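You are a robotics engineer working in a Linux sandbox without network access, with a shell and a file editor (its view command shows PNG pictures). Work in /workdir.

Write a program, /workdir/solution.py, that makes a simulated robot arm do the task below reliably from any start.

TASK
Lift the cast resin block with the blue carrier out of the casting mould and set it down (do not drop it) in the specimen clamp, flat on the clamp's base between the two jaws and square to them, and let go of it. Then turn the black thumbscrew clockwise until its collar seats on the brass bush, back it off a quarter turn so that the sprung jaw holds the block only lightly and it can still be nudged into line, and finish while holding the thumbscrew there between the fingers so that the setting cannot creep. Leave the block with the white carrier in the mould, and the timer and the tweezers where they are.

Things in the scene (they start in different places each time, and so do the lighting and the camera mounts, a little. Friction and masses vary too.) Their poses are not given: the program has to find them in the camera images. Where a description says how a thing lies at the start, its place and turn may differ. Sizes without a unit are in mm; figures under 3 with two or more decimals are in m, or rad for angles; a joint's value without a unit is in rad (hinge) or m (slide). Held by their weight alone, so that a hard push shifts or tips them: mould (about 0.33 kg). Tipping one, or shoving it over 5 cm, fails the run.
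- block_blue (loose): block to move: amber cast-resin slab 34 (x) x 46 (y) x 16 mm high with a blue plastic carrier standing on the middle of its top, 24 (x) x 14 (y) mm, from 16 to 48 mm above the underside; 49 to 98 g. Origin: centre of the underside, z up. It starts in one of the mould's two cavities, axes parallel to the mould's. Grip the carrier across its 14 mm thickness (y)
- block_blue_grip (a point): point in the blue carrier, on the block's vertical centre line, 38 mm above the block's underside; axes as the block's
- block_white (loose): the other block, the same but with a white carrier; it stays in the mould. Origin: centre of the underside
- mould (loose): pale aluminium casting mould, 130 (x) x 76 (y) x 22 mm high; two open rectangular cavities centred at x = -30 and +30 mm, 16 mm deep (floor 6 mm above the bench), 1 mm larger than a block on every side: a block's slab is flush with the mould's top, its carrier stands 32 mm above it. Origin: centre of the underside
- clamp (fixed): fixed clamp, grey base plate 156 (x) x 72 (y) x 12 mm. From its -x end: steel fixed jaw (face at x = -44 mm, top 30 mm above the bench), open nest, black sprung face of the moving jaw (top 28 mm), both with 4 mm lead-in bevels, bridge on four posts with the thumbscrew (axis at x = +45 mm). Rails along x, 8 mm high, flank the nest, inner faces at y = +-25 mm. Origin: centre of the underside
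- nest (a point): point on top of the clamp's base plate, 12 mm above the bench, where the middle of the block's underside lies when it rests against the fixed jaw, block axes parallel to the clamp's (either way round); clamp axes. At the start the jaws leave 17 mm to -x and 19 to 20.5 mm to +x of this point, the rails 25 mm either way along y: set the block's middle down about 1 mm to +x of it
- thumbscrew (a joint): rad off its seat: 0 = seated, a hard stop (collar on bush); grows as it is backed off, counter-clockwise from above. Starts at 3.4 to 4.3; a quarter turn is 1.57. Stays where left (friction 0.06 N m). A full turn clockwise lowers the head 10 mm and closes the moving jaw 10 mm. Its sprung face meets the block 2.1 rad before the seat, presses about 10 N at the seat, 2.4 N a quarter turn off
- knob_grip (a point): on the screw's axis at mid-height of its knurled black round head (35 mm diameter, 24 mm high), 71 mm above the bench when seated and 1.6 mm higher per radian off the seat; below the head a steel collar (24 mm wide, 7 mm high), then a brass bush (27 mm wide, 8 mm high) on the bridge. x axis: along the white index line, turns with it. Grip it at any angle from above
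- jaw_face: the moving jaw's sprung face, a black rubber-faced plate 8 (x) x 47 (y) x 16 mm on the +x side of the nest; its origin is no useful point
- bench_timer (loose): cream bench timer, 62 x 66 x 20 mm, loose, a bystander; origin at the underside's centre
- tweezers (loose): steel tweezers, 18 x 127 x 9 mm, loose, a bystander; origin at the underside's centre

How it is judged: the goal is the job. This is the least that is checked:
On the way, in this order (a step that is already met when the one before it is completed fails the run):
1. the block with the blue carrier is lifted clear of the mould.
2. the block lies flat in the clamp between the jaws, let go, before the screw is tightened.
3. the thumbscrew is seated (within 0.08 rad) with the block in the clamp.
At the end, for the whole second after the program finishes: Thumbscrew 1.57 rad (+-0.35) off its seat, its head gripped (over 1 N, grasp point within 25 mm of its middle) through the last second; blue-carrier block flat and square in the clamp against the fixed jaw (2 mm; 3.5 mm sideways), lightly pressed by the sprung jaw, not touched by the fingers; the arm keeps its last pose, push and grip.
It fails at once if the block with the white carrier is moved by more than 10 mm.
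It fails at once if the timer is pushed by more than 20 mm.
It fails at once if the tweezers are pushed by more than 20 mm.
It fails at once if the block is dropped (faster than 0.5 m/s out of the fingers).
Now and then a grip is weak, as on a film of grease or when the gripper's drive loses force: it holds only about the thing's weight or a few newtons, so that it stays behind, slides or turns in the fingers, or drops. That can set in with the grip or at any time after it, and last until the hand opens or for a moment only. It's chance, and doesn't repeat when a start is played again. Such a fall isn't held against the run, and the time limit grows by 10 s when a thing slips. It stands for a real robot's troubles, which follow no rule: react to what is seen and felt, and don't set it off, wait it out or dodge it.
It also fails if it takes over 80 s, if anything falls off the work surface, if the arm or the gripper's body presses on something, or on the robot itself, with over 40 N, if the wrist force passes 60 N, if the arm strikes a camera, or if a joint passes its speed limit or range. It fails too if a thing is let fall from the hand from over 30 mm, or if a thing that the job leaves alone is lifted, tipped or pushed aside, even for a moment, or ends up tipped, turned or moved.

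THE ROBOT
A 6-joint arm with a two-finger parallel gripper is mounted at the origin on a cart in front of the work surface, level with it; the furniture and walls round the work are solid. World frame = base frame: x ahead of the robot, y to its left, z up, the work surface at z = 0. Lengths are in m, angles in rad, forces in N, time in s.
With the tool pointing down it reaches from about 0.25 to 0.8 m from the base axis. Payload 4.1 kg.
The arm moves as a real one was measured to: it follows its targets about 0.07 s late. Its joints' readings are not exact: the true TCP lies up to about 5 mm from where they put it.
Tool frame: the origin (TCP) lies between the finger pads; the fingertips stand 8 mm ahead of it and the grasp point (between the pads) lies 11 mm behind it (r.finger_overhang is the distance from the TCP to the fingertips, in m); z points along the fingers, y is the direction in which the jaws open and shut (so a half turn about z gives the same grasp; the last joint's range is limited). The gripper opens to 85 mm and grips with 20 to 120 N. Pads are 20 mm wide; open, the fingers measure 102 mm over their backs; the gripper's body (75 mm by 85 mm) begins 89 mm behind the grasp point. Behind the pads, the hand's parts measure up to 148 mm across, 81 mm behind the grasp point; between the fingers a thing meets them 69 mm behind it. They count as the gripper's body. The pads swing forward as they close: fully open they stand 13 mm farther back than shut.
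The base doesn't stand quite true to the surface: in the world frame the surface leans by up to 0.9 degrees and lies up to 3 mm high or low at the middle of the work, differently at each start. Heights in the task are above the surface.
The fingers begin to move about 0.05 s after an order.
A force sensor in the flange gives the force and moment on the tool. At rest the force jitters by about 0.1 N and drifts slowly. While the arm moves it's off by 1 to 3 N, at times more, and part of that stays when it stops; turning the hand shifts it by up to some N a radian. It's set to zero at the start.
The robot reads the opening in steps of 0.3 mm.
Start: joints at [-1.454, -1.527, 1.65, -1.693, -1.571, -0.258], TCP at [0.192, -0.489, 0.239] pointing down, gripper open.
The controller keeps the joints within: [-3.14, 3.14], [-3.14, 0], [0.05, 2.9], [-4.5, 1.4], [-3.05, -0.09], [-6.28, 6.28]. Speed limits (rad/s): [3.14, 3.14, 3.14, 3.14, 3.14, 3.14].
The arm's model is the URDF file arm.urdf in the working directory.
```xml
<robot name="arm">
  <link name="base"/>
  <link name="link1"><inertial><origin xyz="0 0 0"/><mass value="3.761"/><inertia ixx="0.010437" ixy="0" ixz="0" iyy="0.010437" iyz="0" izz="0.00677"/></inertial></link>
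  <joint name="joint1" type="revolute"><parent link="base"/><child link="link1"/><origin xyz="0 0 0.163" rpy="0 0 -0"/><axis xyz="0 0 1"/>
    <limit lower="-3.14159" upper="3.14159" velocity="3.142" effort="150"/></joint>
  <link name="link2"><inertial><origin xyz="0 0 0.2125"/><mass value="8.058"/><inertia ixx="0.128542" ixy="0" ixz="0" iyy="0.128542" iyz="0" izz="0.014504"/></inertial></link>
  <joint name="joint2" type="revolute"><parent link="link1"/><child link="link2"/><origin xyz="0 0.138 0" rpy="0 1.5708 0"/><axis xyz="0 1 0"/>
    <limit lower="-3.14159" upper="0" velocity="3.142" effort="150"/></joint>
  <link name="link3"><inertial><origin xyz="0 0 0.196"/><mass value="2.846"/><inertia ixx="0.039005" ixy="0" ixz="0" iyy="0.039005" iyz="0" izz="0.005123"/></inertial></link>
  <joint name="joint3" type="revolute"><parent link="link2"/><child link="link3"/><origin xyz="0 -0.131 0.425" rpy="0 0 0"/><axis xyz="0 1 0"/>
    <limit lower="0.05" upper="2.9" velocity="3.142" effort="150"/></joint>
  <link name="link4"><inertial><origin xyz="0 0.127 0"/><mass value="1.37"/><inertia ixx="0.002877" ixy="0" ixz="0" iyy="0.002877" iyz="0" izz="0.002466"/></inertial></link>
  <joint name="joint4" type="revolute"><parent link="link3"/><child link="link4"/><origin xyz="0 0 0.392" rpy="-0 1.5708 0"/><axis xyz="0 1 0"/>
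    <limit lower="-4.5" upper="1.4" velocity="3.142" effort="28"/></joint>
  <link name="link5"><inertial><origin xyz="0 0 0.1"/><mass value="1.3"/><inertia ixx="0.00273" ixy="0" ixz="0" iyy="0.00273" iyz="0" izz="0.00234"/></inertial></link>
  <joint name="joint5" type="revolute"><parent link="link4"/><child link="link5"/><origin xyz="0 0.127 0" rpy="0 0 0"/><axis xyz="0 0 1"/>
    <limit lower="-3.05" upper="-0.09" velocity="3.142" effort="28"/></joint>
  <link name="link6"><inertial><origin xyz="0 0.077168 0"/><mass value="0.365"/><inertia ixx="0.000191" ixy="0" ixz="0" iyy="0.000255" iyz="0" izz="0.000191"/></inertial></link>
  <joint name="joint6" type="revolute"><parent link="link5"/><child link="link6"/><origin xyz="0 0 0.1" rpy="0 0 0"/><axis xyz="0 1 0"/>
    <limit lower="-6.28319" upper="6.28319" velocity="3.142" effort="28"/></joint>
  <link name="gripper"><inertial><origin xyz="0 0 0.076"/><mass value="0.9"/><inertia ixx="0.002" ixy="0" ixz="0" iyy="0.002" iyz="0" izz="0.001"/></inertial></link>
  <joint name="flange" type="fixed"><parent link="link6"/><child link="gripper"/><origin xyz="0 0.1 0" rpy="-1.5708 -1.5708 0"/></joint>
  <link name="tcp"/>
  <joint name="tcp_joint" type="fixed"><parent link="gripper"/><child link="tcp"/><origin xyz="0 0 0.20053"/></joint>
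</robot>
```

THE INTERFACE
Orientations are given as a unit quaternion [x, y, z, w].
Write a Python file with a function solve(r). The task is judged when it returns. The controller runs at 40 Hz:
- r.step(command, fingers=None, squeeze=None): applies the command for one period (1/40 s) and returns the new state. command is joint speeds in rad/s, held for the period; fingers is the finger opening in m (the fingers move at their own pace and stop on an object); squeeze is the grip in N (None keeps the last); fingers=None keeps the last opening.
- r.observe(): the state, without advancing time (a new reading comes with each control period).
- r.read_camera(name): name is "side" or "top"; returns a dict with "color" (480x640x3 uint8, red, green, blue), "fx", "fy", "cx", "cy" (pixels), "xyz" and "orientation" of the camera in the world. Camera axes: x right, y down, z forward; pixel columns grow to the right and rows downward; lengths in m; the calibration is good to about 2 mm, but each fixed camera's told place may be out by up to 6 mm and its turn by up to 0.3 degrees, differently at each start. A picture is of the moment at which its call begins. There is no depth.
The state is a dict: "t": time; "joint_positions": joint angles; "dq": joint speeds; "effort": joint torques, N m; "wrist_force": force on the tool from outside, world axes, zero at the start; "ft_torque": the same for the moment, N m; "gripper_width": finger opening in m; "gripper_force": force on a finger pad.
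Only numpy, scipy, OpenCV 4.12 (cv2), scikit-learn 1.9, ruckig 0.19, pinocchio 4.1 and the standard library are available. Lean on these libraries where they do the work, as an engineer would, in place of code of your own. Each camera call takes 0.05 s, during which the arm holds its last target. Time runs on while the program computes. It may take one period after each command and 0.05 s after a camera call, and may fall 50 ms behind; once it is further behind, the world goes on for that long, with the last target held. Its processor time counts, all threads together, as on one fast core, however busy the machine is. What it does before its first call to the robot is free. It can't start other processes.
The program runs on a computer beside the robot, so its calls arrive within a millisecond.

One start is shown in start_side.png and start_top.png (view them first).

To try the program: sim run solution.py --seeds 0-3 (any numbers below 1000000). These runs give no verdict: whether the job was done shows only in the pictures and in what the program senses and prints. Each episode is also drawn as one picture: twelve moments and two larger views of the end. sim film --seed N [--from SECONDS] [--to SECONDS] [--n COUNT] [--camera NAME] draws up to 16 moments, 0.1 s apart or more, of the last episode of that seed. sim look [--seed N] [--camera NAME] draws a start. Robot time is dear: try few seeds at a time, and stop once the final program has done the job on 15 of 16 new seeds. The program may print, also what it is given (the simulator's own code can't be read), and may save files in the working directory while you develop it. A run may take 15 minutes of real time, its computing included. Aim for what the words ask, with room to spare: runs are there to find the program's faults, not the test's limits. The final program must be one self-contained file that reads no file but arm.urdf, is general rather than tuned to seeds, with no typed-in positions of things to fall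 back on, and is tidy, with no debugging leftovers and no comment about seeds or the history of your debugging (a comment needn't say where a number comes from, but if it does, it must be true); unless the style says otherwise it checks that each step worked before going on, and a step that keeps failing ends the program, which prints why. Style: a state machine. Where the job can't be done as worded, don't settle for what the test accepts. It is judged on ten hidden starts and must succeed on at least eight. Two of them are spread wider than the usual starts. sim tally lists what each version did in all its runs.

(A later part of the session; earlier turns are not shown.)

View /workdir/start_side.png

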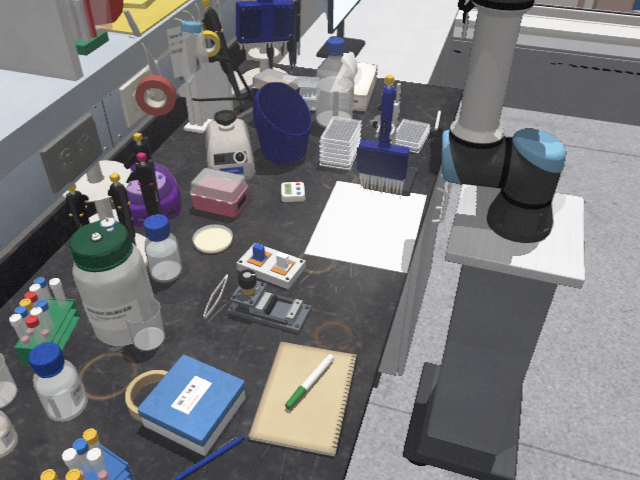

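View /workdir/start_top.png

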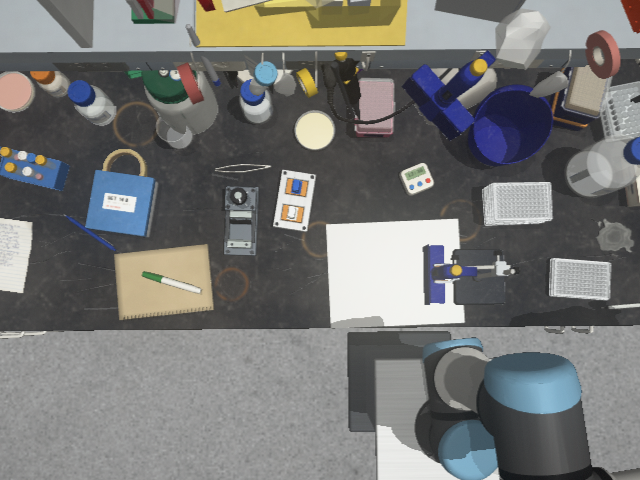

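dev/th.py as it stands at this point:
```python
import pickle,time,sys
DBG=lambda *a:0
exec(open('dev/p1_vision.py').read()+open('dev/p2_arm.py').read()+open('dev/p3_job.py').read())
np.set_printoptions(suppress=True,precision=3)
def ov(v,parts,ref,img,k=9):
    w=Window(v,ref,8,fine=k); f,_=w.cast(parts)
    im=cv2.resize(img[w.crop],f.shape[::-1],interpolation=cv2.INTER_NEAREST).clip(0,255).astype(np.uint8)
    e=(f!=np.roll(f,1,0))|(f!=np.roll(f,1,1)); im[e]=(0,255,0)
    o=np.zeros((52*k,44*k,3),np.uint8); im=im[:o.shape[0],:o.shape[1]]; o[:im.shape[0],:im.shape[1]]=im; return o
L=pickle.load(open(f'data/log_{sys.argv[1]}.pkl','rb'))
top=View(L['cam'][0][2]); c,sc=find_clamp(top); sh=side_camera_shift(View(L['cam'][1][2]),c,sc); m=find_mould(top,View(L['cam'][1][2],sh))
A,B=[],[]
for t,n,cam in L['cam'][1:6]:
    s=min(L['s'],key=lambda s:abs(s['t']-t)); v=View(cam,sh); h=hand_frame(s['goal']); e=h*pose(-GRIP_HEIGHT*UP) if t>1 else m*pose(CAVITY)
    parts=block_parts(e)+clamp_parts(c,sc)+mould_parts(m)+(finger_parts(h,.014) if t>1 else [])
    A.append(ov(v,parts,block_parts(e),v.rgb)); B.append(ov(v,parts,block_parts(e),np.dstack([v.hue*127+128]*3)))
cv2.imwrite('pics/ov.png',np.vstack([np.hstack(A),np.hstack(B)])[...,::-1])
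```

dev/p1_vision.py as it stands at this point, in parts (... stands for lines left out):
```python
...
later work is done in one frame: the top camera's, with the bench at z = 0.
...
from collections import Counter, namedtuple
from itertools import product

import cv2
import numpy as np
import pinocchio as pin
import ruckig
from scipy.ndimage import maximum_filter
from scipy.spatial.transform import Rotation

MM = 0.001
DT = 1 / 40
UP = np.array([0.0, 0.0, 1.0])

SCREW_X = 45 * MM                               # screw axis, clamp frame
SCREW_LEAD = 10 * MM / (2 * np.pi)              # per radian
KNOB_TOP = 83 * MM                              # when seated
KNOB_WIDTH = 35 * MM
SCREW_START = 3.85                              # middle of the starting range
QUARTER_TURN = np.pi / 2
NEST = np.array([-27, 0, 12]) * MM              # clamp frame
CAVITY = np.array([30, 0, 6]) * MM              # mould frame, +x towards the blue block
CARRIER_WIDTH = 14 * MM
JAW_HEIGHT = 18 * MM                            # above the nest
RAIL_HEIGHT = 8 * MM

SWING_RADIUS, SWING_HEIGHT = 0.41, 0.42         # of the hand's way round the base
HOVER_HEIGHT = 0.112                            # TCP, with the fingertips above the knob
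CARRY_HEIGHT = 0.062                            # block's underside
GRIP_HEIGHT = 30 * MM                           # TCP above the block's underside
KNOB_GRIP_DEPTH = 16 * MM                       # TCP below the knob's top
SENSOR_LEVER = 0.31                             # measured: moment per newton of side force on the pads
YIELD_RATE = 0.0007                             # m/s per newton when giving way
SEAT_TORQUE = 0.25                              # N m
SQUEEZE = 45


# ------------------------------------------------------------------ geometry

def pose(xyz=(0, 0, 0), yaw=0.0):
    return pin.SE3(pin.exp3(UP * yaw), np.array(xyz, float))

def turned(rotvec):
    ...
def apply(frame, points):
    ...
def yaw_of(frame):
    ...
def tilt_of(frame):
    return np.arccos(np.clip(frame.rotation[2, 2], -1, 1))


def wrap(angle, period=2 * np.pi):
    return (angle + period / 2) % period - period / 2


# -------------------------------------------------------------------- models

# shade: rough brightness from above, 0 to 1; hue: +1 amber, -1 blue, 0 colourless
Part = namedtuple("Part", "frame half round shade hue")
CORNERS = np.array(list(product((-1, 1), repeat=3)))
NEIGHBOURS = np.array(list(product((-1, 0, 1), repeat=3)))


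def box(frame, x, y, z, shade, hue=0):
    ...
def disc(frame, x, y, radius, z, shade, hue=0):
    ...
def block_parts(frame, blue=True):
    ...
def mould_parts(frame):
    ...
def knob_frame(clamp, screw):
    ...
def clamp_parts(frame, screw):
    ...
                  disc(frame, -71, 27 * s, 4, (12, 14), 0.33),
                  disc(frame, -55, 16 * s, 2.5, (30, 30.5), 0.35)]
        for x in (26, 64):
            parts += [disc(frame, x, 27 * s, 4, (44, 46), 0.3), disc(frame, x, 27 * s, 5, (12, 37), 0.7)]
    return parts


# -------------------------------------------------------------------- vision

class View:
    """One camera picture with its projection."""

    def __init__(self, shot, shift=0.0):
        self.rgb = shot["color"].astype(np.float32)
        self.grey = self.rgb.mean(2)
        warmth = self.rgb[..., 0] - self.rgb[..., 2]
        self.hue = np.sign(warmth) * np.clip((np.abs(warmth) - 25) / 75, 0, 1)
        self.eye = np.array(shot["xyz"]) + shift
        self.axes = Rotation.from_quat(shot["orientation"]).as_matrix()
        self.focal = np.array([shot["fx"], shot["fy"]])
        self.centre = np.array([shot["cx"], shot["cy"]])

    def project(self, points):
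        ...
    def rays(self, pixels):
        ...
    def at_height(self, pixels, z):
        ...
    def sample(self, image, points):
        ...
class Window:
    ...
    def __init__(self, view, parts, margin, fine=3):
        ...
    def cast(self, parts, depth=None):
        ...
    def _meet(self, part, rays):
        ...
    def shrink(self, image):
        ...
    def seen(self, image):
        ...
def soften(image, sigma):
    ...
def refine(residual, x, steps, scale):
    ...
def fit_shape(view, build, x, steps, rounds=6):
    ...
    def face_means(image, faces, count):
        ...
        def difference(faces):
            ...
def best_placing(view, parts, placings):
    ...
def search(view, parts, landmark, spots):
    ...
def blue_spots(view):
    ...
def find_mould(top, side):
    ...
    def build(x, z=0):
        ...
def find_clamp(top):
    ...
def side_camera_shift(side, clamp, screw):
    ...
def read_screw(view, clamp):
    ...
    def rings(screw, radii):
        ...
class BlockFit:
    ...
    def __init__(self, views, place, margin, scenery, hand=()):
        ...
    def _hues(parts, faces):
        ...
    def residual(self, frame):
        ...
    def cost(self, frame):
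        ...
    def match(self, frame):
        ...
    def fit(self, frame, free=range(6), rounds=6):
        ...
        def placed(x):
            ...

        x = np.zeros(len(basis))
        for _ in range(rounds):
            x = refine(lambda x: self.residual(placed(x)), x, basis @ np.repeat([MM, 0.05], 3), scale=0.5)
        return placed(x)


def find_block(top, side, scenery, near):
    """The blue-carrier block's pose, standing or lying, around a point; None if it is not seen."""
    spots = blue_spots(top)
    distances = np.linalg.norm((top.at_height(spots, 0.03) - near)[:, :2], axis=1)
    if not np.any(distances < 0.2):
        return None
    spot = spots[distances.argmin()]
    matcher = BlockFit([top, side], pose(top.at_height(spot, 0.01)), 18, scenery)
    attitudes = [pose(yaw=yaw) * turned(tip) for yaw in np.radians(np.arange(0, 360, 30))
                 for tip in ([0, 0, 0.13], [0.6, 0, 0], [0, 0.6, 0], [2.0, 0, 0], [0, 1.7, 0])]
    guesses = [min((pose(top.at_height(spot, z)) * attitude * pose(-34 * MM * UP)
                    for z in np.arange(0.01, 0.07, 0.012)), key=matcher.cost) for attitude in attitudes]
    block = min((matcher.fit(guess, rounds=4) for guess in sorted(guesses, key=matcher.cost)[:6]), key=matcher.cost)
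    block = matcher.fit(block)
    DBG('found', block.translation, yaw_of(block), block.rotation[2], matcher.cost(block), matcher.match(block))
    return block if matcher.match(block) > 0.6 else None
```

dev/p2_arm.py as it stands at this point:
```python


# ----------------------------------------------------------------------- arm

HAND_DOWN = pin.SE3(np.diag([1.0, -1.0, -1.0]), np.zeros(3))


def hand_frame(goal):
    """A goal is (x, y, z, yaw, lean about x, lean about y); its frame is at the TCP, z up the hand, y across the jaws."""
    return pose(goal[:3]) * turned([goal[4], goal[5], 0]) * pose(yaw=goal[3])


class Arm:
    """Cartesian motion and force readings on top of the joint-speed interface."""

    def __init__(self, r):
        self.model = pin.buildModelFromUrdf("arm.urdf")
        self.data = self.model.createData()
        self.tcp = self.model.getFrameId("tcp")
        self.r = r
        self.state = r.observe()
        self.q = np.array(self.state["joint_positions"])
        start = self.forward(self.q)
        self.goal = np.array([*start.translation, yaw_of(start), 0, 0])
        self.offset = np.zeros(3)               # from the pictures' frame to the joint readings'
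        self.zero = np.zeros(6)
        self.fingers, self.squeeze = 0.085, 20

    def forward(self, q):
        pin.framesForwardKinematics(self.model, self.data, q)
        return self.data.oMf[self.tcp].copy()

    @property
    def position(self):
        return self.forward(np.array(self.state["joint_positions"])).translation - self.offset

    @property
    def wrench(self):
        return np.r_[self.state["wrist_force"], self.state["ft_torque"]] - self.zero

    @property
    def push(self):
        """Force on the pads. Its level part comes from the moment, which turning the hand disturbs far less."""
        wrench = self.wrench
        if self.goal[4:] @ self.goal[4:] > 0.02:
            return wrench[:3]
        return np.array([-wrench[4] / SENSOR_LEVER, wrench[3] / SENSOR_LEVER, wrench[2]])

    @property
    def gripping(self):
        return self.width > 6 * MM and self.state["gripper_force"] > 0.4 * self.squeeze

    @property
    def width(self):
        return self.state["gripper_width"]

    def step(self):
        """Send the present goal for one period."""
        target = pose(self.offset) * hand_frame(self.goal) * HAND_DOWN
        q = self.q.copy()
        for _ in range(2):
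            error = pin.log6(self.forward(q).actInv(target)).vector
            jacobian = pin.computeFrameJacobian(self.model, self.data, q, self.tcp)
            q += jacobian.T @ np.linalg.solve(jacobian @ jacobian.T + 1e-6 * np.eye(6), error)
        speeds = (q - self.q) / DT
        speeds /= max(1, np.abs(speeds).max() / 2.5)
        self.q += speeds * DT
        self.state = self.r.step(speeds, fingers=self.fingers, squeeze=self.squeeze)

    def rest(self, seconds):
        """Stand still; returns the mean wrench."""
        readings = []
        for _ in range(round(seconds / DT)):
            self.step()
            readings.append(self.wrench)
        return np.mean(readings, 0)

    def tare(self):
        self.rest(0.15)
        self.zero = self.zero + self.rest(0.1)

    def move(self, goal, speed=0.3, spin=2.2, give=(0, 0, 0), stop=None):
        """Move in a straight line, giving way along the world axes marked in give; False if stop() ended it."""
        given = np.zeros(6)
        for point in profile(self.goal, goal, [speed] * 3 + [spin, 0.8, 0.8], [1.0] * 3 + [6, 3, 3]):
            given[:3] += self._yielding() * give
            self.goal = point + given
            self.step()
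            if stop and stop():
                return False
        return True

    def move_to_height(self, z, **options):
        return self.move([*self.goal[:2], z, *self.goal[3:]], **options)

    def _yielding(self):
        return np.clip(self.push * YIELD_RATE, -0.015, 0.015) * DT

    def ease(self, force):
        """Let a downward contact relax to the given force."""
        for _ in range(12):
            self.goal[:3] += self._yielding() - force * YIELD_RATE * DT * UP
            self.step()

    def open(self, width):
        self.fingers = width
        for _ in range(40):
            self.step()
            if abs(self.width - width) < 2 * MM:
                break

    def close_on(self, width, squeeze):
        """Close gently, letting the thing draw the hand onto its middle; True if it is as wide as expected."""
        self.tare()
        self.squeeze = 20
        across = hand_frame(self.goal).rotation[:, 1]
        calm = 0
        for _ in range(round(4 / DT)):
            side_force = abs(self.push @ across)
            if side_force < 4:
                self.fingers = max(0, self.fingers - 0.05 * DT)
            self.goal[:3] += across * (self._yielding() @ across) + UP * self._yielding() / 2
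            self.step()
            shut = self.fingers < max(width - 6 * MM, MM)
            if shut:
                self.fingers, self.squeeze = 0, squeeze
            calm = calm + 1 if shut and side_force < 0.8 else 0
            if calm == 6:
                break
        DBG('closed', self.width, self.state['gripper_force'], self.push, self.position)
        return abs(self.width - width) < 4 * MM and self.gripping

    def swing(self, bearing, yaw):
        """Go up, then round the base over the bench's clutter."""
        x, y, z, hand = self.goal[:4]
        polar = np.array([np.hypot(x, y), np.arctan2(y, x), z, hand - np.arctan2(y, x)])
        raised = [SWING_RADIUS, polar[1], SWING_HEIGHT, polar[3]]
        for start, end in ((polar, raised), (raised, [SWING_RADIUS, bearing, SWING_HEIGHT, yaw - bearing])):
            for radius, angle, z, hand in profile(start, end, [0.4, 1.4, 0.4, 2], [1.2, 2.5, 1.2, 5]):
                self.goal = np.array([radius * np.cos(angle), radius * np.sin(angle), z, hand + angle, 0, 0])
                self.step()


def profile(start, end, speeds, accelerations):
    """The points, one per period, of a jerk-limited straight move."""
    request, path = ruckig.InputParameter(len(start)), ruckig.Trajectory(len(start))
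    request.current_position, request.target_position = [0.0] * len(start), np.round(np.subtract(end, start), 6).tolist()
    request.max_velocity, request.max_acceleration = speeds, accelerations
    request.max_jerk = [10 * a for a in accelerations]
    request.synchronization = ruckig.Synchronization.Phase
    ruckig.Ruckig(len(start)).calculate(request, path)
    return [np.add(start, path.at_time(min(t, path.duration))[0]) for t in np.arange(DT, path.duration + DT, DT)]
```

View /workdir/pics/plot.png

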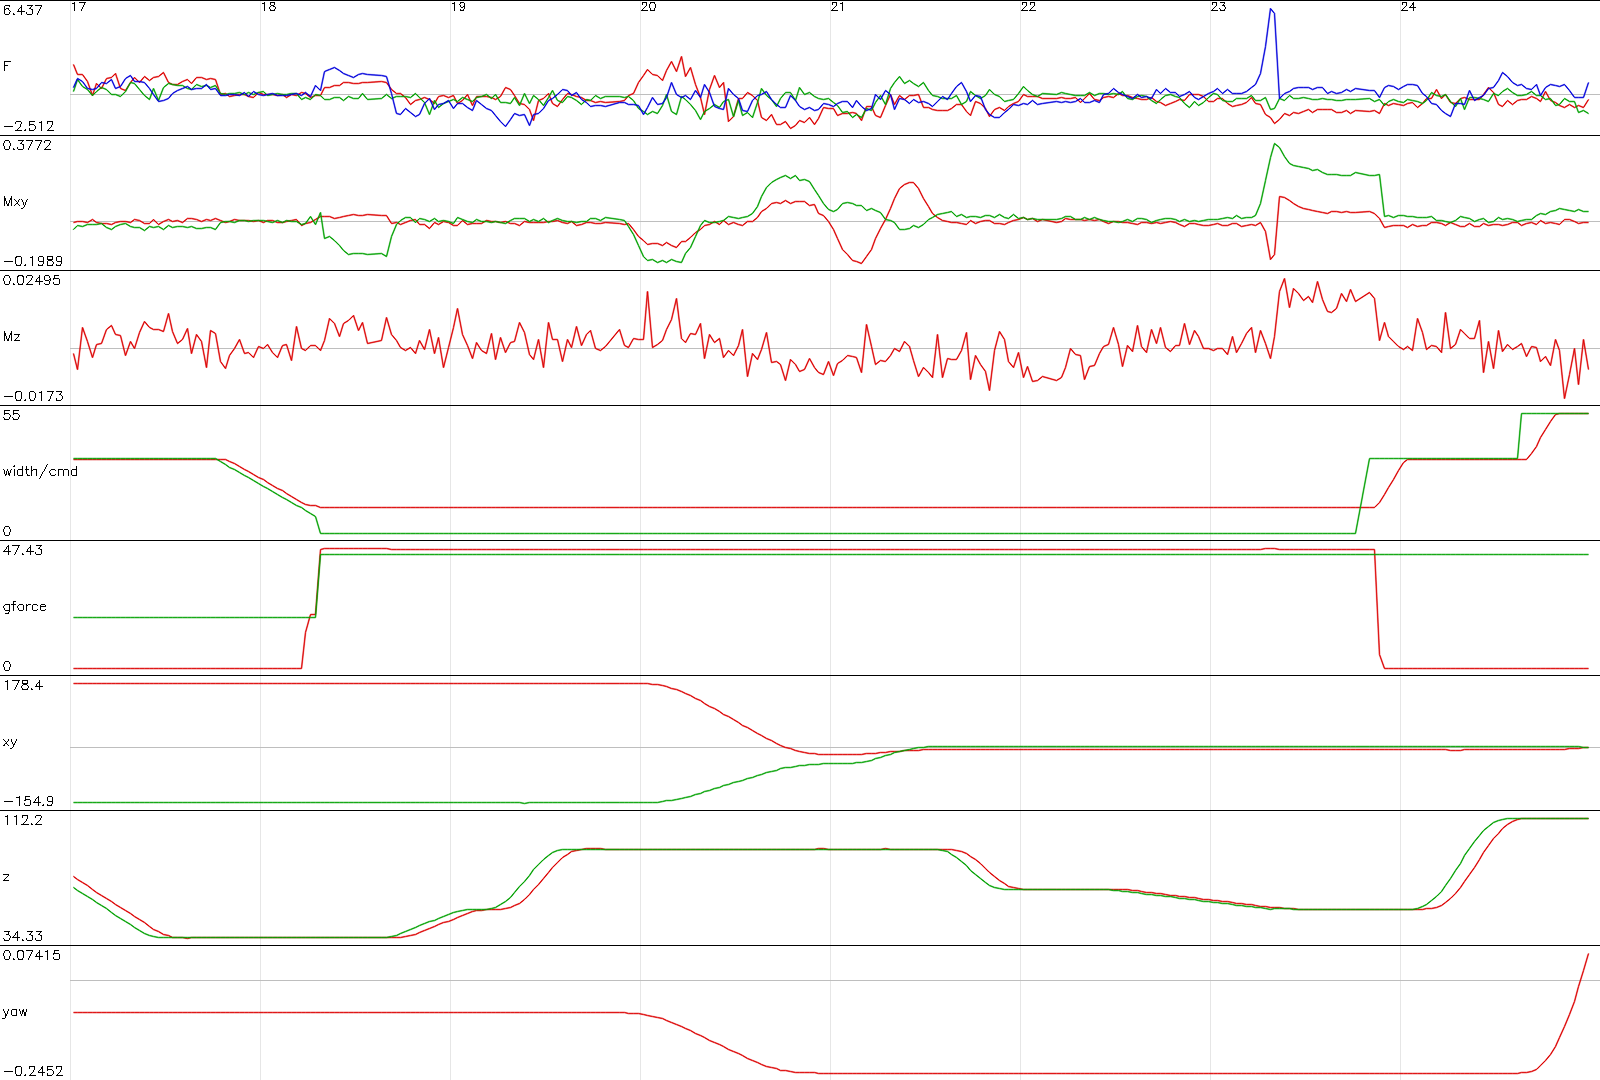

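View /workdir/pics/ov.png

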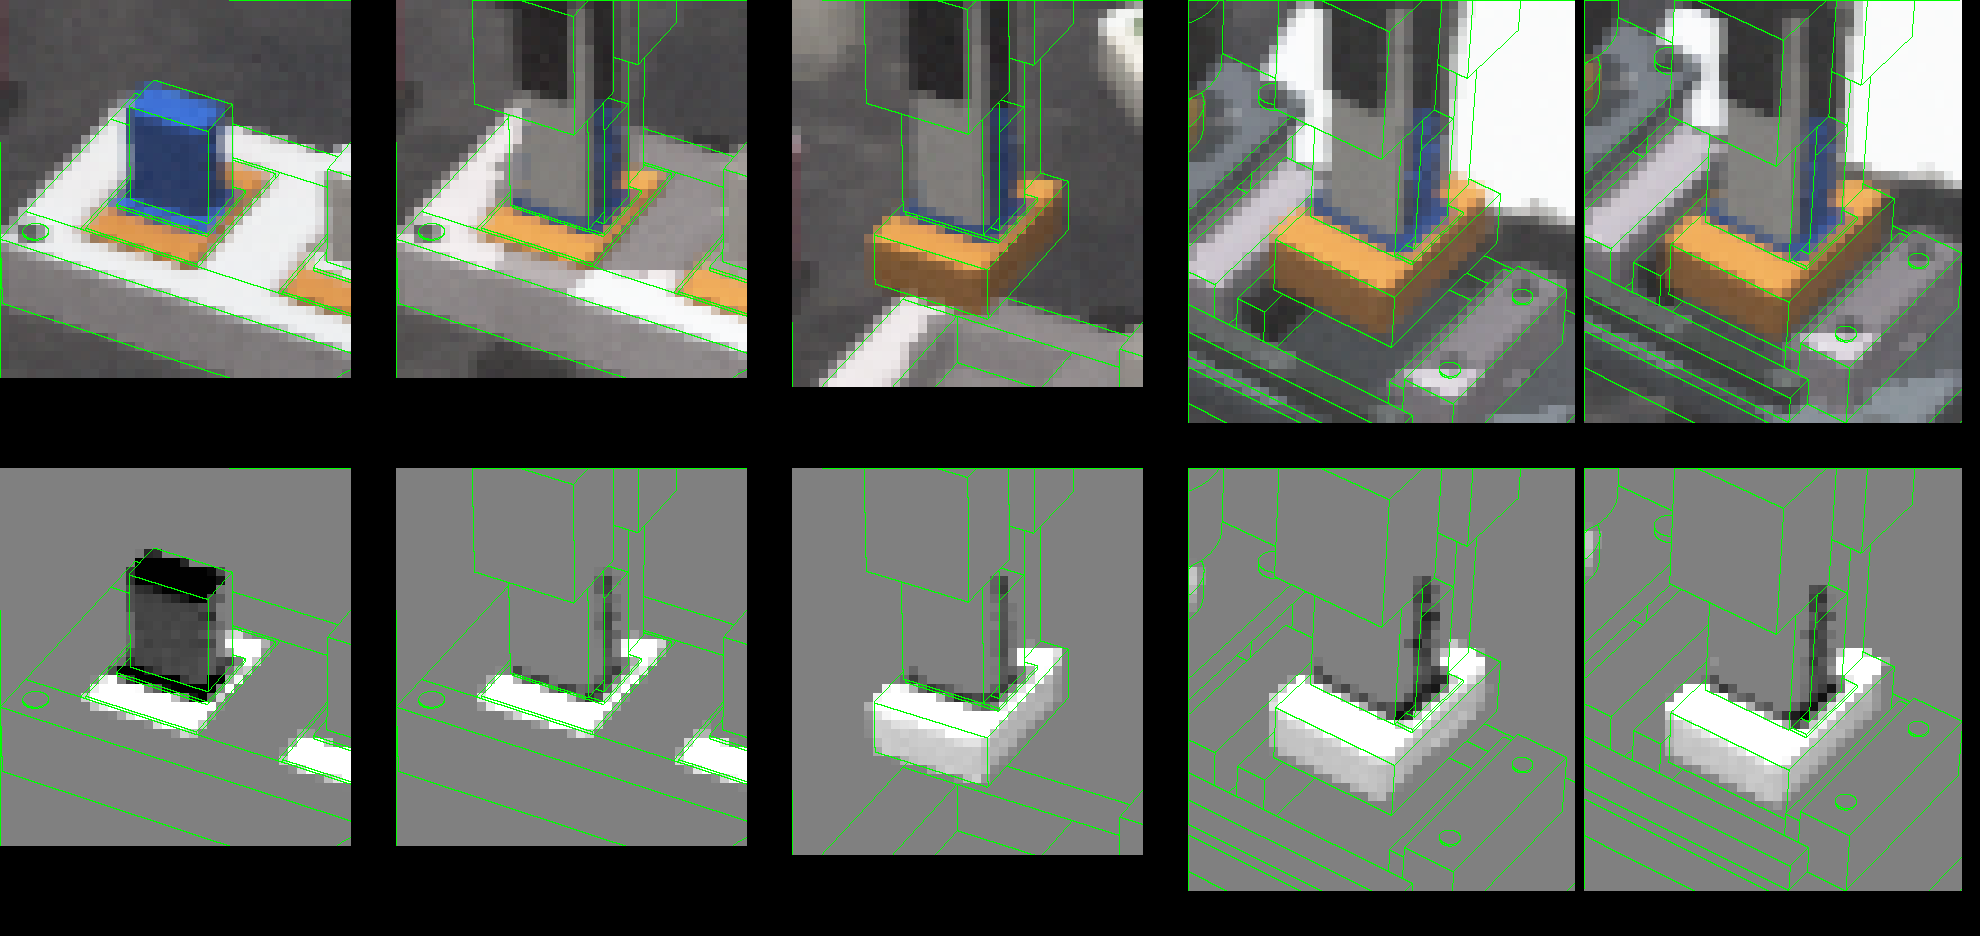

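```bash
cd /workdir; python3 - <<'E'
s=open('dev/p1_vision.py').read()
s=s.replace('''        warmth = self.rgb[..., 0] - self.rgb[..., 2]
        self.hue = np.sign(warmth) * np.clip((np.abs(warmth) - 25) / 75, 0, 1)''','''        red, blue = self.rgb[..., 0], self.rgb[..., 2]
        warmth = (red - blue) / (red + blue + 20)
        self.hue = np.sign(warmth) * np.clip((np.abs(warmth) - 0.1) / 0.28, 0, 1)''')
s=s.replace('''CARRIER_WIDTH = 14 * MM
JAW_HEIGHT = 18 * MM                            # above the nest
RAIL_HEIGHT = 8 * MM
''','''CARRIER_SIZE = (24 * MM, 14 * MM)               # along the block's x and y
JAW_HEIGHT = 18 * MM                            # above the nest
RAIL_PLAY = 2 * MM                              # of the block, to either side
''').replace("CARRY_HEIGHT = 0.062","CARRY_HEIGHT = 0.058")
s+='''

def bare_bench(top, near):
    """Points around a given one where the dark bench top is bare for 5 cm all round, nearest first."""
    pitch = 4 * MM
    span = np.arange(-0.25, 0.25, pitch)
    grid = np.dstack(np.meshgrid(near[0] + span, near[1] + span, 0.0))
    grey = top.sample(top.grey, grid)
    bare = (grey < 1.6 * np.percentile(grey, 30)) & (top.sample(top.hue, grid) > -0.5)
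    points = grid[distance_transform_edt(np.pad(bare, 1))[1:-1, 1:-1] * pitch > 0.05]
    return points[np.argsort(np.linalg.norm(points - near, axis=1))]
'''
s=s.replace("import maximum_filter","import distance_transform_edt, maximum_filter")
s=s.replace('''

# -------------------------------------------------------------------- models''','''

def miss_distance(start, end, point):
    """How near a straight path comes to a point, seen from above."""
    path, to_point = (end - start)[:2], (point - start)[:2]
    return np.linalg.norm(to_point - path * np.clip(to_point @ path / (path @ path + 1e-12), 0, 1))


def route(start, end, obstacles):
    """Waypoints of the shortest way, with at most one corner, round obstacles given as (point, radius)."""
    def clear(a, b):
        return all(miss_distance(a, b, point) > min(radius, np.linalg.norm((point - start)[:2]) - MM)
                   for point, radius in obstacles)

    if clear(start, end):
        return [end]
    span = np.arange(-0.15, 0.16, 0.015)
    corners = sorted(((start + end) / 2 + (x, y, 0) for x, y in product(span, span)),
                     key=lambda c: np.linalg.norm(c - start) + np.linalg.norm(c - end))
    return next(([c, end] for c in corners if clear(start, c) and clear(c, end)), None)


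# -------------------------------------------------------------------- models''')
s=s.replace('''

# -------------------------------------------------------------------- vision''','''

def finger_parts(hand):
    """Generous outlines of the fingers when they are shut on the carrier."""
    return [box(hand, (-half, half), (7 * s, back * s), z, 0.5)
            for s in (-1, 1) for half, back, z in ((12, 16, (-9, 32)), (15, 29, (32, 70)))]


# -------------------------------------------------------------------- vision''')
open('dev/p1_vision.py','w').write(s)

s=open('dev/p2_arm.py').read()
a=s.index('    def _yielding'); b=s.index('    def swing')
s=s[:a]+'''    def move_by(self, shift, **options):
        return self.move(self.goal + [*shift, 0, 0, 0], **options)

    def feel_along(self, direction, distance, speed, force):
        """Advance until something resists with the given force; returns the distance left to go."""
        self.tare()
        end = self.goal[:3] + direction * distance
        if self.move_by(direction * distance, speed=speed, stop=lambda: -self.push @ direction > force):
            return 0
        self.goal[:3] += direction * ((self.position - self.goal[:3]) @ direction)
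        return (end - self.goal[:3]) @ direction

    def press_down(self, force, distance):
        """Go down, giving way sideways, until something bears the force; False if nothing does."""
        self.tare()
        lowest, heights = self.goal[2] - distance, []
        for _ in range(round(6 / DT)):
            touching = self.push[2] > 2
            self.goal[:3] += self._yielding() - UP * (force * YIELD_RATE if touching else 0.018) * DT
            self.step()
            heights = heights + [self.goal[2]] if touching else []
            if len(heights) >= 12 and np.ptp(heights[-8:]) < 0.2 * MM:
                return True
            if self.goal[2] < lowest:
                break
        return False

    def _yielding(self):
        return np.clip(self.push * YIELD_RATE, -0.015, 0.015) * DT

    def relocate(self, error):
        """Take an error out of the position readings, without moving."""
        self.offset += error
        self.goal[:3] -= error

    def open(self, width):
        self.fingers = width
        for _ in range(round(1.5 / DT)):
            self.step()
            if abs(self.width - width) < 2 * MM:
                return True
        return False

    def close_on(self, width, squeeze):
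        """Close gently, letting the thing draw the hand onto its middle; True if it is as wide as expected."""
        self.tare()
        self.squeeze = LIGHT_SQUEEZE
        across = self.frame.rotation[:, 1]
        calm = 0
        for _ in range(round(4 / DT)):
            side_force = abs(self.push @ across)
            self.fingers = max(0, self.fingers - 0.05 * DT * max(0, 1 - side_force / 14))
            self.goal[:3] += across * (self._yielding() @ across) + UP * self._yielding() / 2
            self.step()
            shut = self.fingers < width - 6 * MM
            if shut:
                self.fingers, self.squeeze = 0, squeeze
            calm = calm + 1 if shut and side_force < 0.8 else 0
            if calm == 6:
                break
        DBG('closed', self.width, self.state['gripper_force'], self.push, self.position)
        return abs(self.width - width) < 5 * MM

'''+s[b:]
s=s.replace('''    @property
    def gripping(self):
        return self.width > 6 * MM and self.state["gripper_force"] > 0.4 * self.squeeze

''','').replace('''        return self.state["gripper_width"]
''','''        return self.state["gripper_width"]

    def empty(self):
        return self.width < 7 * MM

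    def firm(self):
        return not self.empty() and self.state["gripper_force"] > self.squeeze / 2
''').replace('''    @property
    def position''','''    @property
    def frame(self):
        return hand_frame(self.goal)

    @property
    def position''').replace("pose(self.offset) * hand_frame(self.goal)","pose(self.offset) * self.frame").replace("0.085, 20","0.085, LIGHT_SQUEEZE")
s=s.replace('''

class Arm:''','''

def goal_of(frame):
    axis = np.cross(UP, frame.rotation[:, 2])
    lean = axis / (np.linalg.norm(axis) + 1e-12) * tilt_of(frame)
    return np.array([*frame.translation, yaw_of(turned(-lean) * frame), *lean[:2]])


class Arm:''')
open('dev/p2_arm.py','w').write(s)
s=open('dev/p1_vision.py').read()
s=s.replace("SQUEEZE = 45\n","LIGHT_SQUEEZE, SQUEEZE = 20, 45\nMAX_FAILURES = 5                                # of any one step\n")
open('dev/p1_vision.py','w').write(s)
E
cat > dev/p3_job.py <<'E'


# ----------------------------------------------------------------------- job

class StepFailed(Exception):
    """A step's check did not pass; recovery is the state to go on from, or None if there is none."""

    def __init__(self, reason, recovery):
        super().__init__(reason)
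        self.recovery = recovery


class Job:
    """The state machine. A state does one step, checks it, and returns the next state or raises StepFailed.

    survey > approach > touch_knob > centre_on_knob > grasp > lift > carry > align > insert > release
    > grip_knob > tighten > back_off > confirm. A lost block leads to seek_block, and from there to
    grasp again, by way of stand_block_up if it has toppled.
    """

    def __init__(self, r):
        self.r, self.arm = r, Arm(r)
        self.failures = Counter()
        self.clamp = self.mould = self.block = None     # poses
        self.held = None                                # the block's pose in the hand
        self.screw = None                               # angle off the seat
        self.side_shift = None
        self.viewing_yaw = None                         # lets the side camera look between the fingers

    def run(self):
        state = self.survey
        while state:
            name = state.__name__
            DBG('>', name)
            try:
                state = state()
            except StepFailed as failure:
                self.failures[name] += 1
                state = failure.recovery if self.failures[name] < MAX_FAILURES else None
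                outcome = f"going to {state.__name__}" if state else "giving up"
                print(f"{self.arm.state['t']:.1f} s, {name}: {failure}; {outcome}")

    # What the states share

    @property
    def knob(self):
        return knob_frame(self.clamp, self.screw).translation

    @property
    def white_block(self):
        return apply(self.mould, CAVITY * [-1, 1, 1])

    @property
    def nest(self):
        """Where the block is to be set down, taken the way round that needs less turn of the hand."""
        return pose(apply(self.clamp, NEST + [MM, 0, 0]), wrap(yaw_of(self.clamp), np.pi))

    def scenery(self):
        return clamp_parts(self.clamp, self.screw) + mould_parts(self.mould)

    def top_view(self):
        return View(self.r.read_camera("top"))

    def side_view(self):
        self.arm.rest(0.1)
        return View(self.r.read_camera("side"), self.side_shift)

    def in_nest(self, block):
        error = self.nest.actInv(block)
        DBG('in nest', error.translation * 1e3, tilt_of(error), wrap(yaw_of(error), np.pi))
        return (np.all(np.abs(error.translation) < np.array([3.5, 4, 3]) * MM)
                and tilt_of(error) < 0.12 and abs(wrap(yaw_of(error), np.pi)) < 0.12)

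    def seen_in_nest(self):
        matcher = BlockFit([self.side_view()], self.nest, 8, self.scenery())
        block = matcher.fit(self.nest, free=(0, 1, 3, 4, 5), rounds=4)
        DBG('match', matcher.match(block))
        return matcher.match(block) > 0.6 and self.in_nest(block)

    def check_held(self):
        if self.arm.empty():
            raise StepFailed("the block slipped out of the fingers", self.seek_block)

    def withdraw(self):
        """Draw the hand back along its own axis until it is above everything on the clamp and the mould."""
        axis = self.arm.frame.rotation[:, 2]
        self.arm.move_by(axis * max(0, HOVER_HEIGHT - self.arm.goal[2]) / axis[2])

    def turn_knob(self, angle, spin, stop):
        """Turn counter-clockwise by the angle, following the thread."""
        helix = [0, 0, angle * SCREW_LEAD, angle, 0, 0]
        return self.arm.move(self.arm.goal + helix, spin=spin, give=(1, 1, 0.5), stop=stop)

    # Finding things, and tying the arm to the pictures

    def survey(self):
        top, side_shot = self.top_view(), self.r.read_camera("side")
        self.clamp, self.screw = find_clamp(top)
        if self.clamp is None:
            raise StepFailed("the clamp is not to be seen", self.survey)
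        self.side_shift = side_camera_shift(View(side_shot), self.clamp, self.screw)
        side = View(side_shot, self.side_shift)
        self.mould = find_mould(top, side)
        if self.mould is None:
            raise StepFailed("the mould with the blue-carrier block is not to be seen", self.survey)
        self.block = self.mould * pose(CAVITY)
        sight = self.knob - side.eye
        self.viewing_yaw = np.arctan2(sight[1], sight[0])
        DBG(self.knob, yaw_of(self.clamp), self.screw, self.block.translation, yaw_of(self.block))
        return self.approach

    def approach(self):
        self.arm.fingers = 0
        yaw = yaw_of(self.nest) - QUARTER_TURN
        self.arm.swing(np.arctan2(self.knob[1], self.knob[0]), yaw)
        self.arm.move([*self.knob[:2], HOVER_HEIGHT, yaw, 0, 0], speed=0.4)
        return self.touch_knob

    def touch_knob(self):
        """The shut fingertips on the knob's top give the arm's error in height."""
        arm = self.arm
        touched = arm.press_down(4, 30 * MM)
        if touched:
            arm.relocate(UP * (arm.position[2] - self.r.finger_overhang - self.knob[2]))
        self.withdraw()
        if not touched:
            raise StepFailed("the knob is not under the fingers", self.touch_knob)
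        return self.centre_on_knob

    def centre_on_knob(self):
        """Two light grips at right angles give the arm's error across the bench."""
        arm = self.arm
        for turn in (-QUARTER_TURN, 0):
            arm.open(KNOB_WIDTH + 40 * MM)
            arm.move([*arm.goal[:2], self.knob[2] - KNOB_GRIP_DEPTH, yaw_of(self.nest) + turn, 0, 0])
            if not (arm.close_on(KNOB_WIDTH, LIGHT_SQUEEZE) and arm.firm()):
                raise StepFailed("the fingers did not close on the knob", self.centre_on_knob)
        arm.relocate((arm.position - self.knob) * [1, 1, 0])
        DBG('offset', arm.offset)
        arm.open(KNOB_WIDTH + 15 * MM)
        return self.grasp

    # Moving the block

    def grasp(self):
        arm = self.arm
        hand, width, self.held = plan_grip(self.block, yaw_of(self.nest))
        axis = hand.rotation[:, 2]
        self.withdraw()
        arm.fingers = width + 20 * MM
        arm.move(goal_of(hand * pose(UP * (HOVER_HEIGHT - hand.translation[2]) / axis[2])))
        arm.move(goal_of(hand * pose(UP * 32 * MM)))
        short = arm.feel_along(-axis, 32 * MM, speed=0.035, force=5)
        if short > 8 * MM:
            raise StepFailed("the fingers met something on the way to the carrier", self.seek_block)
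        if short:
            arm.move_by(axis * 2 * MM)
        if not arm.close_on(width, SQUEEZE):
            arm.open(width + 20 * MM)
            raise StepFailed("the carrier is not between the fingers", self.seek_block)
        if not arm.firm():
            arm.open(width + 20 * MM)
            raise StepFailed("the grip on the carrier is weak", self.grasp)
        return self.lift

    def lift(self):
        arm = self.arm
        arm.move_by(UP * 18 * MM, speed=0.05, give=(1, 1, 0), stop=lambda: arm.push[2] < -12)
        if arm.push[2] < -12:
            arm.open(arm.width + 20 * MM)
            raise StepFailed("the block is caught on something", self.seek_block)
        arm.move_to_height(CARRY_HEIGHT + GRIP_HEIGHT, speed=0.15, stop=arm.empty)
        self.check_held()
        return self.stand_block_up if tilt_of(self.block) > TOPPLED else self.carry

    def carry(self):
        arm = self.arm
        way = route(arm.goal[:3], np.array([*self.nest.translation[:2], arm.goal[2]]),
                    [(self.knob, 0.065), (self.white_block, 0.048)])
        if way is None:
            raise StepFailed("there is no clear way to the clamp", None)
        for point in way:
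            arm.move([*point, yaw_of(self.nest), 0, 0], speed=0.25, stop=arm.empty)
            self.check_held()
        return self.align

    def align(self):
        """See how the block now sits in the fingers and bring it square just above the jaws."""
        arm = self.arm
        side = self.side_view()
        self.check_held()
        block = see_in_hand(side, arm.frame, self.scenery())
        if block is None:
            raise StepFailed("the block is not to be seen in the fingers", self.align)
        held = arm.frame.actInv(block)
        DBG('held', held.translation * 1e3, pin.log3(held.rotation))
        slid = np.linalg.norm(held.translation - self.held.translation)
        if slid > 5 * MM:
            print(f"{arm.state['t']:.1f} s, align: the block has slid {slid / MM:.0f} mm in the fingers; allowing for it")
        self.held = held
        x, y = INSERT_TRIES[self.failures["insert"]]
        arm.move(goal_of(self.nest * pose([x, y, JAW_HEIGHT + 5 * MM]) * held.inverse()), stop=arm.empty)
        self.check_held()
        return self.insert

    def insert(self):
        """Lower the block between the jaws; meeting a rail from the side shows that it went right down."""
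        arm = self.arm
        across = self.nest.rotation[:, 1]
        landed = arm.press_down(8, JAW_HEIGHT + 13 * MM)
        DBG('down', landed, self.nest.actInv(pose(arm.position - arm.goal[:3]) * arm.frame * self.held).translation * 1e3, arm.push)
        self.check_held()
        arm.move_to_height(arm.position[2] + 1.5 * MM, give=(1, 1, 0))
        if not arm.feel_along(across, 2 * RAIL_PLAY + 2 * MM, speed=0.008, force=2):
            arm.move_to_height(CARRY_HEIGHT + GRIP_HEIGHT, speed=0.1, give=(1, 1, 0))
            raise StepFailed("the block did not go down between the rails", self.align)
        DBG('rail', self.nest.actInv(arm.frame * self.held).translation * 1e3)
        arm.move_by(-across * (RAIL_PLAY + 0.3 * MM))
        if not arm.press_down(3, 12 * MM):
            arm.open(CARRIER_SIZE[1] + 20 * MM)
            raise StepFailed("the fingers slid down the carrier", self.seek_block)
        DBG('down', self.nest.actInv(arm.frame * self.held).translation * 1e3, arm.push)
        return self.release

    def release(self):
        if not self.arm.open(CARRIER_SIZE[1] + 20 * MM):
            raise StepFailed("the fingers did not open", self.release)
        self.withdraw()
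        self.arm.move([*self.knob[:2], HOVER_HEIGHT, self.arm.goal[3], 0, 0])
        if not self.seen_in_nest():
            raise StepFailed("the block does not look flat and square in the clamp", self.seek_block)
        return self.grip_knob

    # Getting a lost block back

    def seek_block(self):
        """Swing the arm out of the top camera's way and look for the block with both cameras."""
        arm = self.arm
        last = arm.goal[:3].copy()
        self.withdraw()
        arm.swing(0, 0)
        side = self.side_view()
        self.overview = self.top_view()
        block = find_block(self.overview, side, self.scenery(), last)
        arm.swing(np.arctan2(last[1], last[0]), 0)
        if block is None:
            raise StepFailed("the block is not to be seen", self.seek_block)
        self.block = block
        return self.grip_knob if self.in_nest(block) else self.grasp

    def stand_block_up(self):
        """Lean the hand over to the robot's left and set a toppled block on its underside on bare bench."""
        arm = self.arm
        for spot in bare_bench(self.overview, self.block.translation):
            reach = np.linalg.norm(spot)
            left = np.cross(UP, spot) / reach
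            if 0.45 < reach < 0.7 and all(miss_distance(spot, spot + 0.2 * left, thing) > 0.09
                                          for thing in (self.knob, self.nest.translation, self.white_block)):
                break
        else:
            raise StepFailed("there is no room to stand the block up", None)
        yaw = np.arctan2(-left[1], -left[0])
        lean = np.cross(UP, left)[:2] * min(tilt_of(self.held), 1.05)
        height = HOVER_HEIGHT + 25 * MM
        for goal in ([*arm.goal[:2], height, *arm.goal[3:]], [*spot[:2], height, yaw, *lean],
                     [*spot[:2], 60 * MM, yaw, *lean]):
            arm.move(goal, stop=arm.empty)
            self.check_held()
        if not arm.press_down(4, 35 * MM):
            self.check_held()
            raise StepFailed("the bench was not felt under the block", self.stand_block_up)
        arm.open(arm.width + 30 * MM)
        return self.seek_block

    # Setting the thumbscrew

    def grip_knob(self):
        """Grip at such an angle that the index line will be in view when the work is done."""
        arm = self.arm
        self.withdraw()
        arm.fingers = KNOB_WIDTH + 20 * MM
        yaw = self.viewing_yaw + self.screw - QUARTER_TURN
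        arm.move([*self.knob[:2], HOVER_HEIGHT, yaw, 0, 0])
        if arm.feel_along(-UP, HOVER_HEIGHT - self.knob[2] + KNOB_GRIP_DEPTH, speed=0.04, force=6):
            raise StepFailed("the fingers met something on the way to the knob", self.grip_knob)
        if not (arm.close_on(KNOB_WIDTH, SQUEEZE) and arm.firm()):
            raise StepFailed("there is no firm grip on the knob", self.let_go_of_knob)
        return self.tighten

    def tighten(self):
        arm = self.arm

        def stopped():
            return arm.wrench[5] > SEAT_TORQUE or not arm.firm()

        y0 = arm.goal[3]  # DBG
        if self.turn_knob(-max(0, self.screw - 0.3), 1.5, stopped):
            self.turn_knob(-0.7, 0.3, stopped)
        if arm.rest(0.2)[5] < 0.8 * SEAT_TORQUE:
            raise StepFailed("the fingers slipped before the seat was felt", self.let_go_of_knob)
        DBG('seat', y0 - arm.goal[3], self.screw, arm.wrench)
        self.screw = 0
        return self.back_off

    def back_off(self):
        wind_up = self.arm.wrench[5] / GRIP_STIFFNESS
        self.screw = QUARTER_TURN
        if not self.turn_knob(QUARTER_TURN + wind_up, 1.2, lambda: not self.arm.firm()):
            raise StepFailed("the grip on the knob weakened", self.let_go_of_knob)
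        return self.confirm

    def confirm(self):
        screw = read_screw(self.side_view(), self.clamp)
        if screw is None:
            raise StepFailed("the knob's index line is not to be seen", self.confirm)
        if abs(screw - QUARTER_TURN) > 0.2:
            raise StepFailed(f"the screw stands {screw:.2f} rad off its seat", self.let_go_of_knob)
        if not self.seen_in_nest():
            raise StepFailed("the block no longer looks flat and square in the clamp", self.confirm)
        self.arm.rest(0.1)
        if not self.arm.firm():
            raise StepFailed("the grip on the knob weakened", self.let_go_of_knob)
        print(f"Done: block in the clamp, thumbscrew held {screw:.2f} rad off its seat.")
        return None

    def let_go_of_knob(self):
        """Open the fingers and read where the screw has got to, before gripping it afresh."""
        arm = self.arm
        arm.open(KNOB_WIDTH + 20 * MM)
        arm.move(arm.goal + [0, 0, 0, wrap(self.viewing_yaw - arm.goal[3], np.pi), 0, 0])
        screw = read_screw(self.side_view(), self.clamp)
        if screw is None:
            raise StepFailed("the knob's index line is not to be seen", self.grip_knob)
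        self.screw = max(0, screw)
        DBG('screw', screw)
        return self.grip_knob


def solve(r):
    cv2.setNumThreads(1)
    Job(r).run()
E
python3 - <<'E'
s=open('/workdir/dev/p1_vision.py').read()
s=s.replace("MAX_FAILURES = 5 ","""GRIP_STIFFNESS = 16                             # N m/rad, roughly, of the grip on the knob
TOPPLED = 0.6                                   # tilt from which a block is stood up before it is carried
INSERT_TRIES = np.array([(0, 0), (0, -3.5), (0, 3.5), (-3, 0), (3, 0)]) * MM
MAX_FAILURES = 5 """)
s=s.replace('''def find_block(''','''def see_in_hand(side, hand, scenery):
    """The pose of the gripped block, which can slide along the pads and swing between them; None if not seen."""
    guesses = [hand * turned([0, swing, 0]) * pose(-UP * (GRIP_HEIGHT + slide * MM))
               for slide in range(0, 25, 6) for swing in (0, -0.4, 0.4)]
    matcher = BlockFit([side], guesses[0], 14, scenery, finger_parts(hand))
    block = matcher.fit(min(guesses, key=matcher.cost), free=(0, 2, 4), rounds=4)
    DBG('swing', pin.log3(hand.actInv(block).rotation)[1], matcher.match(block))
    if tilt_of(hand.actInv(block)) < 0.08:      # too little to tell from noise
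        block = matcher.fit(hand * pose(hand.actInv(block).translation), free=(0, 2), rounds=3)
    return block if matcher.match(block) > 0.6 else None


def find_block(''')
open('/workdir/dev/p1_vision.py','w').write(s)
s=open('/workdir/dev/p3_job.py').read()
s=s.replace('''class StepFailed''','''def plan_grip(block, yaw):
    """The hand's frame for gripping the carrier, the width gripped, and the block's pose in the hand.

    A standing block is gripped along its own axis, the way round that is nearer to the given yaw.
    A toppled one is gripped from above, on whichever faces of the carrier stand upright.
    """
    if tilt_of(block) <= TOPPLED:
        turn = np.pi if abs(wrap(yaw_of(block) - yaw)) > QUARTER_TURN else 0
        return block * pose(UP * GRIP_HEIGHT, turn), CARRIER_SIZE[1], pose(-UP * GRIP_HEIGHT)
    quarters = min(range(4), key=lambda n: (block * pose(yaw=n * QUARTER_TURN)).rotation[2, 0])
    hand = block * pose(UP * 36 * MM, quarters * QUARTER_TURN) * turned([0, 0.45 - tilt_of(block), 0])
    hand = pose(UP * max(0, 16 * MM - hand.translation[2])) * hand
    return hand, CARRIER_SIZE[1 - quarters % 2], hand.actInv(block)


class StepFailed''').replace("        self.side_shift = None\n","        self.side_shift = None\n        self.overview = None                            # latest top view without the arm in it\n")
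open('/workdir/dev/p3_job.py','w').write(s)
E
cat > dev/t2.py <<'E'
import pickle,time,sys
DBG=lambda *a:print('  ',*a)
exec(open('dev/p1_vision.py').read()+open('dev/p2_arm.py').read()+open('dev/p3_job.py').read())
np.set_printoptions(suppress=True,precision=3)
for tag in ('624551','972230'):
    L=pickle.load(open(f'data/log_{tag}.pkl','rb'))
    top=View(L['cam'][0][2]); c,sc=find_clamp(top); sh=side_camera_shift(View(L['cam'][1][2]),c,sc); side=View(L['cam'][1][2],sh); m=find_mould(top,side)
    scn=clamp_parts(c,sc)+mould_parts(m); t=time.process_time()
    b=find_block(top,side,scn,m.translation); print((m*pose(CAVITY)).translation,yaw_of(m),time.process_time()-t, bare_bench(top,m.translation)[:2])
    for t,n,cam in L['cam'][2:6]:
        s=min(L['s'],key=lambda s:abs(s['t']-t)); h=hand_frame(s['goal']); b=see_in_hand(View(cam,sh),h,scn); print(t,h.actInv(b).translation*1e3)
    for t,n,cam in L['cam'][6:]:
        e=c*pose(NEST); M=BlockFit([View(cam,sh)],e,8,scn); b=M.fit(e,(0,1,3,4,5),4); print(t,e.actInv(b).translation*1e3,pin.log3(e.actInv(b).rotation),M.match(b))
E
python3 dev/t2.py | grep -v ring
```

```text
   search [0.26 0.28 0.77]
   search [0.26 0.38 0.81]
   found [0.467 0.31  0.007] 0.03066616658477992 [0.012 0.011 1.   ] 15.204673 0.9674909
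[0.468 0.31  0.007] -3.126042257280938 0.7804997230000001 [[0.508 0.221 0.   ]
 [0.512 0.221 0.   ]]
   swing -0.027182828959979526 1.0218662
18.85 [ -0.101  -0.    -30.54 ]
   swing -0.05880566659399343 0.9313289
20.075 [ -0.287  -0.    -30.285]
   swing -0.0069438971213378825 0.9901626
21.925 [  0.419  -0.    -37.939]
   swing -0.02254052063543644 0.9879003
23.775 [  0.875  -0.    -37.651]
25.625 [ 1.182 -0.039  0.001] [ 0.009 -0.001 -0.074] 0.9856148
31.2 [ 0.217 -0.513  0.   ] [ 0.003 -0.004 -0.037] 0.9951494
33.075 [ 0.257 -0.395  0.001] [ 0.007 -0.005 -0.035] 0.99610543
   search [0.23 0.23 0.8 ]
   search [0.23 0.46 0.84]
   found [0.569 0.176 0.004] -0.09873678923023964 [-0.019 -0.009  1.   ] 21.899694 0.93352205
[0.569 0.176 0.004] -0.08497051203501862 0.8481059120000003 [[0.557 0.265 0.   ]
 [0.561 0.265 0.   ]]
   swing -0.015814753215759245 0.907999
18.5667 [  2.986  -0.    -30.958]
   swing 0.007263077131804109 0.8517102
19.8167 [  2.611  -0.    -30.313]
   swing -0.08535008402932101 0.77914745
22.1167 [  3.545  -0.    -27.497]
   swing -0.04340603066468697 0.8012387
23.7667 [  3.267  -0.    -27.741]
25.8417 [ 1.389 -2.104  0.024] [-0.05  -0.027  0.013] 0.84445643
31.5917 [ 1.391 -1.766  0.011] [-0.027 -0.028  0.045] 0.85100174
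33.4667 [ 1.269 -1.53   0.007] [-0.019 -0.024  0.046] 0.85191816
```

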